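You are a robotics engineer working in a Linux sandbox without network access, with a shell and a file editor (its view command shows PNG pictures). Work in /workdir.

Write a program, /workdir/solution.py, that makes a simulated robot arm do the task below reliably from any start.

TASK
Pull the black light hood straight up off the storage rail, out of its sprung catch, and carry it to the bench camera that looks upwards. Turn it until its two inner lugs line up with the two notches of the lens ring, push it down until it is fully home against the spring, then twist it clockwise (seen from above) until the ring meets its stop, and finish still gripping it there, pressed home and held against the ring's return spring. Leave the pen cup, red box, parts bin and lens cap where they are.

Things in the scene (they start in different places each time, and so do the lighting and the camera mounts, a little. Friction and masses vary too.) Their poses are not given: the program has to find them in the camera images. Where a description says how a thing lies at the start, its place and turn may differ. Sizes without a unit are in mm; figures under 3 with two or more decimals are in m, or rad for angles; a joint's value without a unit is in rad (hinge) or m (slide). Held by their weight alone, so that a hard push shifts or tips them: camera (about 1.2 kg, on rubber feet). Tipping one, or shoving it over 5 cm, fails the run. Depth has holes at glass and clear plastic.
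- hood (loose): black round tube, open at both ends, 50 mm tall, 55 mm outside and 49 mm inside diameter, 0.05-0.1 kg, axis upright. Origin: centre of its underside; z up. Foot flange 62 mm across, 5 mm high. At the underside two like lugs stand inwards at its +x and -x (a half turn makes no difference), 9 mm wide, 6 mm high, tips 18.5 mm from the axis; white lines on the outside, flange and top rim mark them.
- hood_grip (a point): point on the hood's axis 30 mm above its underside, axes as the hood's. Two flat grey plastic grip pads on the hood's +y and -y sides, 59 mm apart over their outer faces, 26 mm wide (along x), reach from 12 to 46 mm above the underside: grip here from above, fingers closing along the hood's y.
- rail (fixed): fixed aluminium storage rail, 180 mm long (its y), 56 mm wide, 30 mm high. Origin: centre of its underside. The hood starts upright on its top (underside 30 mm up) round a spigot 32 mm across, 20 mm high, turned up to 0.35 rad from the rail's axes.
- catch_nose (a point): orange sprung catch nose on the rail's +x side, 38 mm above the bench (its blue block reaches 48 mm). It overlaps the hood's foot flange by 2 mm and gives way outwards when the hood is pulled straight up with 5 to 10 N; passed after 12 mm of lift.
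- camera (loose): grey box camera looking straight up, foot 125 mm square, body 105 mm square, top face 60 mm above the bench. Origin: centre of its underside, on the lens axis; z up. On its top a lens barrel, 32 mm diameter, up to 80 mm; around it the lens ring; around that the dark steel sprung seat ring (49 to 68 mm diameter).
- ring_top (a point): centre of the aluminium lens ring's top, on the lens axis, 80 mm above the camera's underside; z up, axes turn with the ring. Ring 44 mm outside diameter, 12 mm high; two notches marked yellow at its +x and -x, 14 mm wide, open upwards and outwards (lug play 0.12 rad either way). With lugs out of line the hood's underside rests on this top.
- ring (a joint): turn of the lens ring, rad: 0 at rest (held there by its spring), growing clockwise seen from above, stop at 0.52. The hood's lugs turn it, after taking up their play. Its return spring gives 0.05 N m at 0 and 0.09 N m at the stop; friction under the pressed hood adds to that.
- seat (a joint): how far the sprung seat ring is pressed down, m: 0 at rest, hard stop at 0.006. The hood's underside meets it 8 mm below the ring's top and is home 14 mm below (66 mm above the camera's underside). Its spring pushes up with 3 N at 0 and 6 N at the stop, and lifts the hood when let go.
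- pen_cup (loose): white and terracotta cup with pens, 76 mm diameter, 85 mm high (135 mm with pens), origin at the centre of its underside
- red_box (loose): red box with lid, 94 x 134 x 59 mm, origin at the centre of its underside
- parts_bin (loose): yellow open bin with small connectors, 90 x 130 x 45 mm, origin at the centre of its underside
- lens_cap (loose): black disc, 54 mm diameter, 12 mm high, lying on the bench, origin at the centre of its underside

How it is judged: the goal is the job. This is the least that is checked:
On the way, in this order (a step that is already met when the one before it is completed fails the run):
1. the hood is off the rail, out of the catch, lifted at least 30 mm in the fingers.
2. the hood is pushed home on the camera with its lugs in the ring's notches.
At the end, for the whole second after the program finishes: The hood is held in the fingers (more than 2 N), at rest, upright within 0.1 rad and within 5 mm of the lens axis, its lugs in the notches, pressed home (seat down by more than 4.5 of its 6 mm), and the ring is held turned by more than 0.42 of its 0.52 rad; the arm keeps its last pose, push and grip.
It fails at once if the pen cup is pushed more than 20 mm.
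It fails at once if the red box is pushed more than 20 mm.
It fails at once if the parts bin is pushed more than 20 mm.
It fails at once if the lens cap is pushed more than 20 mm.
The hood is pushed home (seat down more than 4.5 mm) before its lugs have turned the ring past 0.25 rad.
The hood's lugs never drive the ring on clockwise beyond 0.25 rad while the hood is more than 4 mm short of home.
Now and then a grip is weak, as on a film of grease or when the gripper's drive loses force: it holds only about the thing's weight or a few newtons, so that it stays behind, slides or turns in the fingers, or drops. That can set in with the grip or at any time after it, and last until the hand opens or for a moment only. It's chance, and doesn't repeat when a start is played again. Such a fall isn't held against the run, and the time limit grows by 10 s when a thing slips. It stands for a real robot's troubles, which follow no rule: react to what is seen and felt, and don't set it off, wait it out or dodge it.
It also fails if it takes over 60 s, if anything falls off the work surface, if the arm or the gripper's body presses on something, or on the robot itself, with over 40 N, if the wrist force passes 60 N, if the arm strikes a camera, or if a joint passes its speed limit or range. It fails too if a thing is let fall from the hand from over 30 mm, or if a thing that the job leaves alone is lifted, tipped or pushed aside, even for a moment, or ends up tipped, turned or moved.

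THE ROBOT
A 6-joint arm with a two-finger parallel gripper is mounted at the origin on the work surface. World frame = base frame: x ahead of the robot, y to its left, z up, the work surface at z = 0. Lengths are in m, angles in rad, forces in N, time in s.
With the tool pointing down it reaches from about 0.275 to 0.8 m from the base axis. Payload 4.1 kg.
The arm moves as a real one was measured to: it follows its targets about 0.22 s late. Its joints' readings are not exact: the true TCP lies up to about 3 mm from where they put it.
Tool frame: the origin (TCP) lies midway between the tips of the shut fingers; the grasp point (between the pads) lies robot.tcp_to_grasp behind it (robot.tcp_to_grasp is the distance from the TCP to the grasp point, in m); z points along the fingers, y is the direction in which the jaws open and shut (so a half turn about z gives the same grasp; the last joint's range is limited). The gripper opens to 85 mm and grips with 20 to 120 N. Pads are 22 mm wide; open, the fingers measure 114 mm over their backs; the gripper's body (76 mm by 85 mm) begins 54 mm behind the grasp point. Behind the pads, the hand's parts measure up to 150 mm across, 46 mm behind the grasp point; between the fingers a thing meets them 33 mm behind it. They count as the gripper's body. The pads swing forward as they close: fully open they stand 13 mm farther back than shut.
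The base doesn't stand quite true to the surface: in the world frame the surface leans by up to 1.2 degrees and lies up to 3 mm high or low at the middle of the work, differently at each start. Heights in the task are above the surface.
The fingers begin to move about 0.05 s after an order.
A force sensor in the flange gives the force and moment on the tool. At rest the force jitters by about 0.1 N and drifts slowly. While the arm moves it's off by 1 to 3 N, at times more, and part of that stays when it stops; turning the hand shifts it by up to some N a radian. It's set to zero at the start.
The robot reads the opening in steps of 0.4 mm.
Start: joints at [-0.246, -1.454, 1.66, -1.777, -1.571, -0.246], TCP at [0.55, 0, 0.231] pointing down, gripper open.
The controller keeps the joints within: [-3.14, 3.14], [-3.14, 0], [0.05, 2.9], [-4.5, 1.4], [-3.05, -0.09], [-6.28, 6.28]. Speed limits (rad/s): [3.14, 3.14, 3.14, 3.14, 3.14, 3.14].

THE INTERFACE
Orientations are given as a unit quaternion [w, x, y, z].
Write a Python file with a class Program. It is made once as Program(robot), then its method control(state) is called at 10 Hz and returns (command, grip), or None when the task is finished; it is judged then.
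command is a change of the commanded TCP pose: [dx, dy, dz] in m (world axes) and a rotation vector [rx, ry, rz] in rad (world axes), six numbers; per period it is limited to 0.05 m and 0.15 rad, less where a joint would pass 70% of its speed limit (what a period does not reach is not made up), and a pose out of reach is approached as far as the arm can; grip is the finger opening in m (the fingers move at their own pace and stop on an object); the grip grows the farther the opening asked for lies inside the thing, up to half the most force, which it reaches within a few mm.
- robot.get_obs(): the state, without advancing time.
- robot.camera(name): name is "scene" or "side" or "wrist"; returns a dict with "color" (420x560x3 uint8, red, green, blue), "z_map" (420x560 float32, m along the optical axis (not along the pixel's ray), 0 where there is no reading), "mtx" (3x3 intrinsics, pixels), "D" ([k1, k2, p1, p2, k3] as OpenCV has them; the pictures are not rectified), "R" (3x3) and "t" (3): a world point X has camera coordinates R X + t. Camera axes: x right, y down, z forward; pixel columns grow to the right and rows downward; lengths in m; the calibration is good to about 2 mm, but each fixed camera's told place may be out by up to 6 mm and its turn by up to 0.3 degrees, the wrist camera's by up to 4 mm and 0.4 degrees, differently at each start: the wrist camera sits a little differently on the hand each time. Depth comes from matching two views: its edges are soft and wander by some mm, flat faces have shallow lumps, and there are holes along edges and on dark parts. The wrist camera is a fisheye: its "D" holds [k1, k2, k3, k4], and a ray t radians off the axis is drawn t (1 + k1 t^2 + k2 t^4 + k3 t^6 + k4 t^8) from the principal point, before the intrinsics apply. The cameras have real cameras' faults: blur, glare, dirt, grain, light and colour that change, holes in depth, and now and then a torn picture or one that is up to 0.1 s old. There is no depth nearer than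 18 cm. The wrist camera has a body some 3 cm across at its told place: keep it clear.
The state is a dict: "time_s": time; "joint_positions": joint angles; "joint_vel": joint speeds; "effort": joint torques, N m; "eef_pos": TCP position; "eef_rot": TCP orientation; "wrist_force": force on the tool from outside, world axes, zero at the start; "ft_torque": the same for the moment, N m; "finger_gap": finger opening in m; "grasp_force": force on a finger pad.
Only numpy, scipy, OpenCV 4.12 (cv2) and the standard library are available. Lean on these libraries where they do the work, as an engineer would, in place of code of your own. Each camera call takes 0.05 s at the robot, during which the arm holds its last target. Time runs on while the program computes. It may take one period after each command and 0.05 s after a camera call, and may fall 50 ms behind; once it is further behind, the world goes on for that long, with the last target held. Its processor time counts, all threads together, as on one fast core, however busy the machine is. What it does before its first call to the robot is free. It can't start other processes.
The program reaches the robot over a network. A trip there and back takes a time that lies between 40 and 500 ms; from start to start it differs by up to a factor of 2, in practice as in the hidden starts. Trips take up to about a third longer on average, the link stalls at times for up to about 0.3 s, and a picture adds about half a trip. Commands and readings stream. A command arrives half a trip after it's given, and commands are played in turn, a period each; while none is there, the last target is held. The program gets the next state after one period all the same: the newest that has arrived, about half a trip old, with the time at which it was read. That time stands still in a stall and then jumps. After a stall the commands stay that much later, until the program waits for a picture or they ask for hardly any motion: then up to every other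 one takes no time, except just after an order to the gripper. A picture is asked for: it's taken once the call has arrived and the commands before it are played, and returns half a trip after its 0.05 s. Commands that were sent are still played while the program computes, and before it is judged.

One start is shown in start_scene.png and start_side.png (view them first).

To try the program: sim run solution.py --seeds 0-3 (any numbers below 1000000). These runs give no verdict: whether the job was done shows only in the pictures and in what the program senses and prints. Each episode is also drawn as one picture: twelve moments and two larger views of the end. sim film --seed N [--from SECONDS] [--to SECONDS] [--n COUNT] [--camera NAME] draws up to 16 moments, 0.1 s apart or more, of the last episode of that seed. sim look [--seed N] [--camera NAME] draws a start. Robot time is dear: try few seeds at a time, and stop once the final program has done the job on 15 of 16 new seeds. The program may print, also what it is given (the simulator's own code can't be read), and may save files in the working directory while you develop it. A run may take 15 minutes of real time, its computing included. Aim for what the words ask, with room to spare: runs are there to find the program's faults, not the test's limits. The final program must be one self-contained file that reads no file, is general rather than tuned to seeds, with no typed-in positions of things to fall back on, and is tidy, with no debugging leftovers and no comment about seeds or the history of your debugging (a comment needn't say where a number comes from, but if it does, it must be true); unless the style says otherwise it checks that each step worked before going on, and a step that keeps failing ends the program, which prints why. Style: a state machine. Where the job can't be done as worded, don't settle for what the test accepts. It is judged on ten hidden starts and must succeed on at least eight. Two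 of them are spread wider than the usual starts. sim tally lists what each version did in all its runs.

View /workdir/start_scene.png

View /workdir/start_side.png

```bash
cd /workdir; ls -la; sim --help; sim run --help; sim look --help; sim film --help; nproc; python3 -c "import matplotlib; print('mpl')"
```

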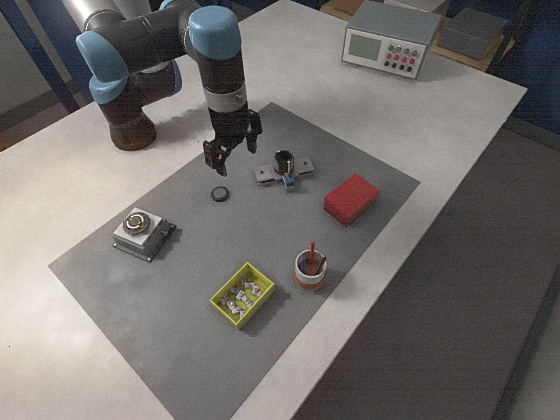

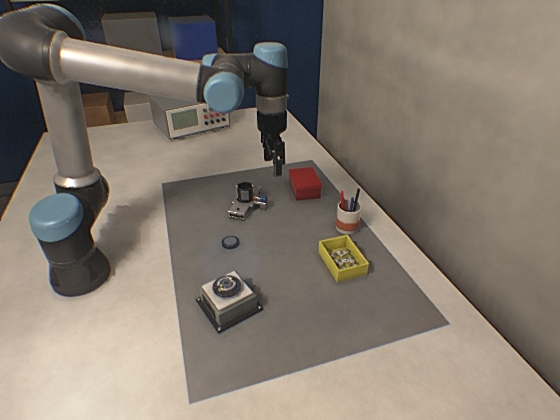

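```text
total 736
drwxr-xr-x  3 agent agent   4096 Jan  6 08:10 .
drwxr-xr-x 23 root  root    4096 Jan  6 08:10 ..
drwxr-xr-x  2 agent agent   4096 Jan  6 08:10 pics
-rw-r--r--  1 agent agent 421281 Jan  1  1970 start_scene.png
-rw-r--r--  1 agent agent 317481 Jan  1  1970 start_side.png
usage: sim [-h] {run,look,film,tally} ...

positional arguments:
  {run,look,film,tally}

options:
  -h, --help            show this help message and exit
usage: sim run [-h] [--seeds SEEDS] [--film] program

positional arguments:
  program

options:
  -h, --help     show this help message and exit
  --seeds SEEDS
  --film
usage: sim look [-h] [--seed SEED] [--camera CAMERA]

options:
  -h, --help       show this help message and exit
  --seed SEED
  --camera CAMERA
usage: sim film [-h] [--seed SEED] [--from START] [--to STOP] [--n N]
                [--camera CAMERA]

options:
  -h, --help       show this help message and exit
  --seed SEED
  --from START
  --to STOP
  --n N
  --camera CAMERA
4
Traceback (most recent call last):
  File "<string>", line 1, in <module>
    import matplotlib; print('mpl')
    ^^^^^^^^^^^^^^^^^
ModuleNotFoundError: No module named 'matplotlib'
```

```bash
cd /workdir; mkdir -p data; cat > probe.py <<'E'
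import numpy as np, pickle, time
class Program:
    def __init__(s, robot):
        s.r=robot; s.n=0
        print([a for a in dir(robot) if not a.startswith('_')], robot.tcp_to_grasp)
    def control(s, st):
        d={n:s.r.camera(n) for n in ('scene','side','wrist')}
        d['st']=st
        print(st, s.r.get_obs()['time_s'])
        for n in ('scene','side','wrist'):
            c=d[n]; print(n,c.keys(),c['mtx'],c['D'],c['R'],-c['R'].T@c['t'])
        pickle.dump(d,open('data/p%d.pkl'%(time.time()*1000),'wb'))
        return None
E
sim run probe.py --seeds 0-1; ls data pics; sim look --seed 0 --camera wrist; sim tally
```

```text
seed 0: ran (2.1 s)
  peaks (forces smoothed over 0.04 s; joint_speed as a share of its limit): {'wrist_N': 0.01, 'joint_speed': 0.0}
  printed:
    ['PlanningError', 'camera', 'get_obs', 'tcp_to_grasp'] 0.0187
    {'time_s': 0.0, 'joint_positions': array([-0.24612 , -1.453512,  1.660032, -1.777296, -1.5708  , -0.246144]), 'joint_vel': array([ 4.20985867e-04, -2.31194444e-04, -8.38801371e-04, -4.27630625e-04,
           -7.84246277e-04,  9.47001416e-06]), 'effort': array([-2.99233178e-01, -2.77981388e+01, -2.26882831e+01, -2.59544502e+00,
           -3.54758806e-02,  2.59805608e-02]), 'eef_pos': array([5.49970266e-01, 2.82603355e-06, 2.31296651e-01]), 'eef_rot': array([-6.95104885e-07,  1.00000000e+00,  1.20000187e-05, -1.03045905e-05]), 'wrist_force': array([0., 0., 0.]), 'ft_torque': array([-4.79992086e-05, -6.75364200e-04,  4.08534828e-04]), 'grasp_force': 0.0, 'finger_gap': 0.08533} 0.7167
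    scene dict_keys(['color', 'z_map', 'mtx', 'D', 'R', 't']) [[332.5875   0.     279.5875]
     [  0.     332.5875 211.95  ]
     [  0.       0.       1.    ]] [0. 0. 0. 0. 0.] [[ 0.69677572  0.71723291  0.00897454]
     [ 0.5962704  -0.57221803 -0.56305252]
     [-0.3987044   0.39767257 -0.82637239]] [ 0.96494309 -0.32256091  0.82114255]
    side dict_keys(['color', 'z_map', 'mtx', 'D', 'R', 't']) [[378.09916667   0.         283.57166667]
     [  0.         377.62083333 209.75083333]
     [  0.           0.           1.        ]] [-0.0562   0.06441  0.0006   0.00081 -0.02084] [[ 0.9491137  -0.31491831  0.00310588]
     [-0.16916797 -0.51811422 -0.83841508]
     [ 0.26564146  0.79522583 -0.54502339]] [ 0.31580487 -0.88228629  0.699006  ]
    wrist dict_keys(['color', 'z_map', 'mtx', 'D', 'R', 't']) [[187.18875   0.      290.315  ]
     [  0.      187.5125  212.83375]
     [  0.        0.        1.     ]] [-0.01815 -0.00661  0.00139 -0.0001 ] [[ 5.42912541e-04 -9.99999581e-01  7.37586592e-04]
     [-9.51144526e-01 -2.88661606e-04  3.08745861e-01]
     [-3.08745518e-01 -8.69173450e-04 -9.51144284e-01]] [ 0.62981016 -0.01175546  0.37355667]
seed 1: ran (2.13 s)
  peaks (forces smoothed over 0.04 s; joint_speed as a share of its limit): {'wrist_N': 0.01, 'joint_speed': 0.0}
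  printed:
    ['PlanningError', 'camera', 'get_obs', 'tcp_to_grasp'] 0.0187
    {'time_s': 0.0, 'joint_positions': array([-0.246096, -1.453488,  1.660008, -1.777308, -1.5708  , -0.246084]), 'joint_vel': array([-1.80842836e-04,  1.59896843e-04, -6.57146358e-04,  4.53794643e-05,
            7.95568663e-04,  4.97747727e-04]), 'effort': array([ -0.04815928, -27.38517006, -22.7293119 ,  -2.60646859,
             0.06194179,   0.06047415]), 'eef_pos': array([5.49983272e-01, 1.27582054e-05, 2.31296657e-01]), 'eef_rot': array([ 7.67009689e-07,  1.00000000e+00, -5.99999235e-06, -4.48538553e-06]), 'wrist_force': array([0., 0., 0.]), 'ft_torque': array([0.00782786, 0.00521827, 0.00294962]), 'grasp_force': 0.0, 'finger_gap': 0.08533} 0.75
    scene dict_keys(['color', 'z_map', 'mtx', 'D', 'R', 't']) [[332.5875   0.     279.5875]
     [  0.     332.5875 211.95  ]
     [  0.       0.       1.    ]] [0. 0. 0. 0. 0.] [[ 0.71996824  0.69397796 -0.00634952]
     [ 0.55225786 -0.57843348 -0.60035487]
     [-0.42030582  0.42872987 -0.79970852]] [ 0.98037451 -0.33395687  0.77838351]
    side dict_keys(['color', 'z_map', 'mtx', 'D', 'R', 't']) [[378.09916667   0.         283.57166667]
     [  0.         377.62083333 209.75083333]
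     [  0.           0.           1.        ]] [-0.0562   0.06441  0.0006   0.00081 -0.02084] [[ 0.94202787 -0.33331695 -0.03851367]
     [-0.22006677 -0.5271165  -0.82080376]
     [ 0.25328661  0.7816956  -0.56991042]] [ 0.32711911 -0.85932696  0.72644042]
    wrist dict_keys(['color', 'z_map', 'mtx', 'D', 'R', 't']) [[187.18875   0.      290.315  ]
     [  0.      187.5125  212.83375]
     [  0.        0.        1.     ]] [-0.01815 -0.00661  0.00139 -0.0001 ] [[ 5.42802385e-04 -9.99999581e-01  7.37678804e-04]
     [-9.51144472e-01 -2.88528208e-04  3.08746029e-01]
     [-3.08745686e-01 -8.69227197e-04 -9.51144230e-01]] [ 0.62981042 -0.01175425  0.37355901]
2 run
data:
p1799223034461.pkl
p1799223034516.pkl

pics:
picture: /workdir/pics/look_1.png
version 1, probe.py: 2 runs, on seeds 0-1; peak wrist force 0 N, highest fall 0 mm, largest shift of a thing to be left alone 0 mm
The program as it stands hasn't run.
```

```bash
cd /workdir; cat > v.py <<'E'
import pickle,glob,cv2,numpy as np
rows=[]
for f in sorted(glob.glob('data/p*.pkl')):
    d=pickle.load(open(f,'rb'))
    a=np.hstack([d[n]['color'][...,::-1] for n in('scene','side','wrist')])
    b=np.hstack([cv2.applyColorMap(np.clip(d[n]['z_map']/s*255,0,255).astype('u1'),cv2.COLORMAP_TURBO) for n,s in(('scene',1.5),('side',1.5),('wrist',.6))])
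    rows+= [a,b]
cv2.imwrite('o.png',np.vstack(rows))
E
python3 v.py
```

View /workdir/o.png

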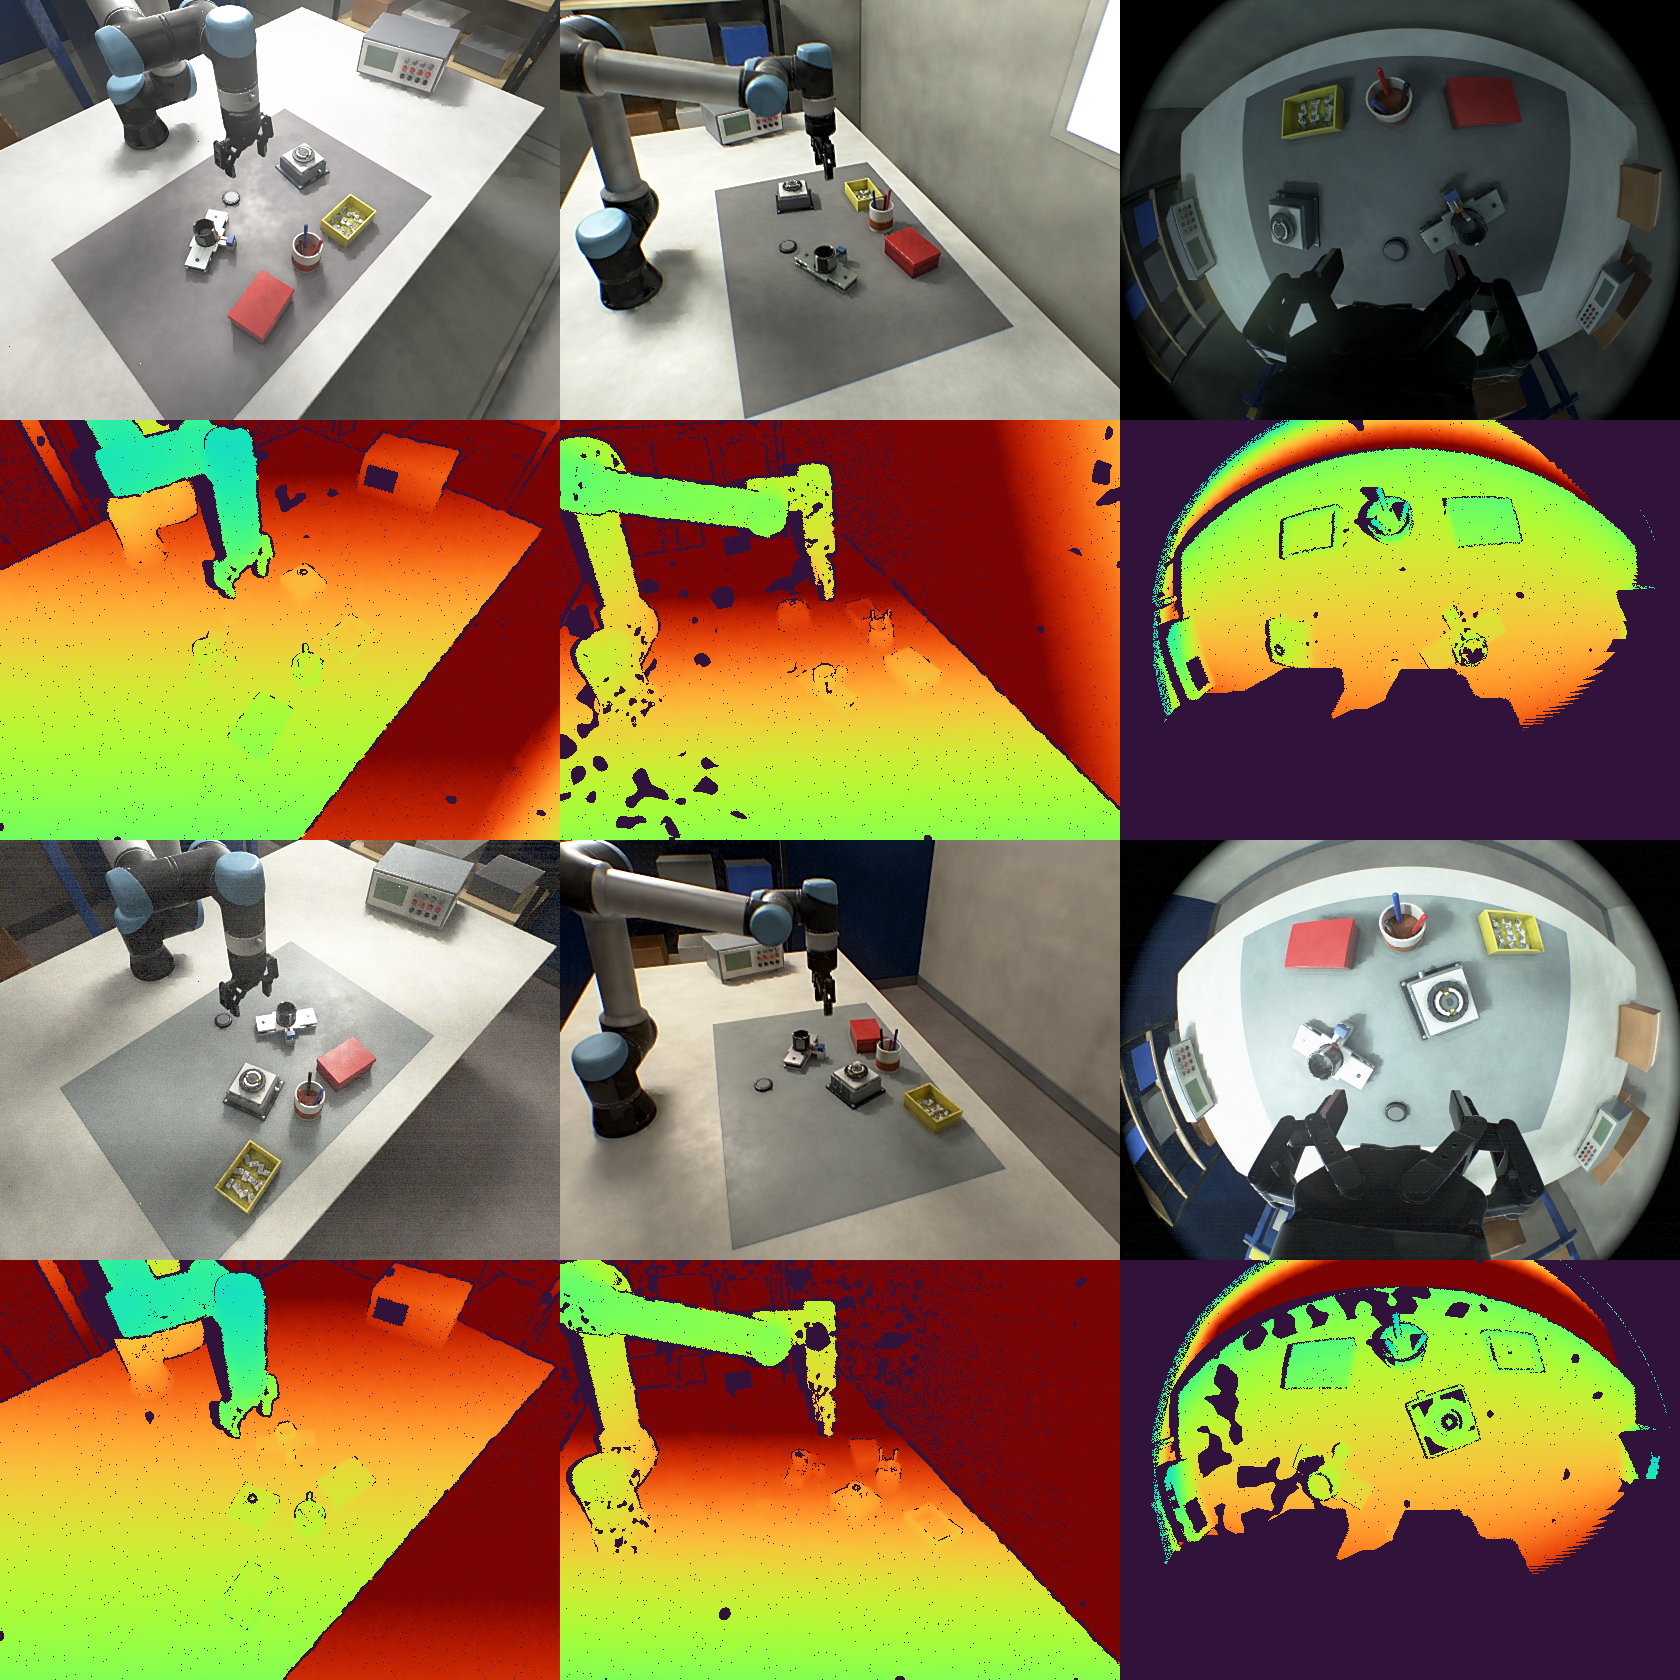

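```bash
cd /workdir; cat > v2.py <<'E'
import pickle,glob,cv2,numpy as np
def cloud(c,fish):
    v,u=np.mgrid[0:420,0:560]; p=np.stack([u,v],-1).reshape(-1,1,2).astype(float)
    n=(cv2.fisheye.undistortPoints(p,c['mtx'],np.array(c['D'])) if fish else cv2.undistortPoints(p,c['mtx'],np.array(c['D']))).reshape(-1,2)
    z=c['z_map'].ravel(); ok=(z>0)&(np.abs(n).max(1)<2)
    X=(np.c_[n,np.ones(len(n))]*z[:,None]-c['t'])@c['R']
    return X[ok],c['color'].reshape(-1,3)[ok]
rows=[]
for f in sorted(glob.glob('data/p*.pkl')):
    d=pickle.load(open(f,'rb')); row=[]
    for n in('scene','side','wrist'):
        X,C=cloud(d[n],n=='wrist')
        m=(X[:,0]>.25)&(X[:,0]<.8)&(abs(X[:,1])<.4)&(X[:,2]<.15)&(X[:,2]>-.03);X=X[m]
        k=abs(X[:,2])<.02
        for t in(.008,.004,.003):
            A=np.c_[X[:,0]-.5,X[:,1],np.ones(len(X))];p=np.linalg.lstsq(A[k],X[k,2],rcond=None)[0];h=X[:,2]-A@p;k=abs(h)<t
        print(n,p,h[k].std())
        im=np.zeros((280,400));o=np.argsort(h)
        im[((.8-X[o,0])/.002).astype(int),((.4-X[o,1])/.002).astype(int)]=h[o]+.01
        im=cv2.applyColorMap(np.clip(im/.1*255,0,255).astype('u1'),cv2.COLORMAP_TURBO);row.append(cv2.resize(im,None,fx=1.5,fy=1.5,interpolation=0))
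    rows.append(np.hstack(row))
cv2.imwrite('o.png',np.vstack(rows))
E
python3 v2.py
```

View /workdir/o.png

```text
scene [-0.01601011  0.0023779  -0.00025926] 0.0014835924143966487
side [-0.0198939  -0.00129213  0.00019607] 0.0015164701539491896
wrist [-0.0206077   0.00418578  0.00104618] 0.0011700553873909253
scene [-0.00430429  0.01486635  0.01153083] 0.0015130123321858376
side [-0.0053358   0.01438028  0.00085453] 0.0014910170374556372
wrist [-0.0044437   0.02045642  0.00362428] 0.001157890931870949
```

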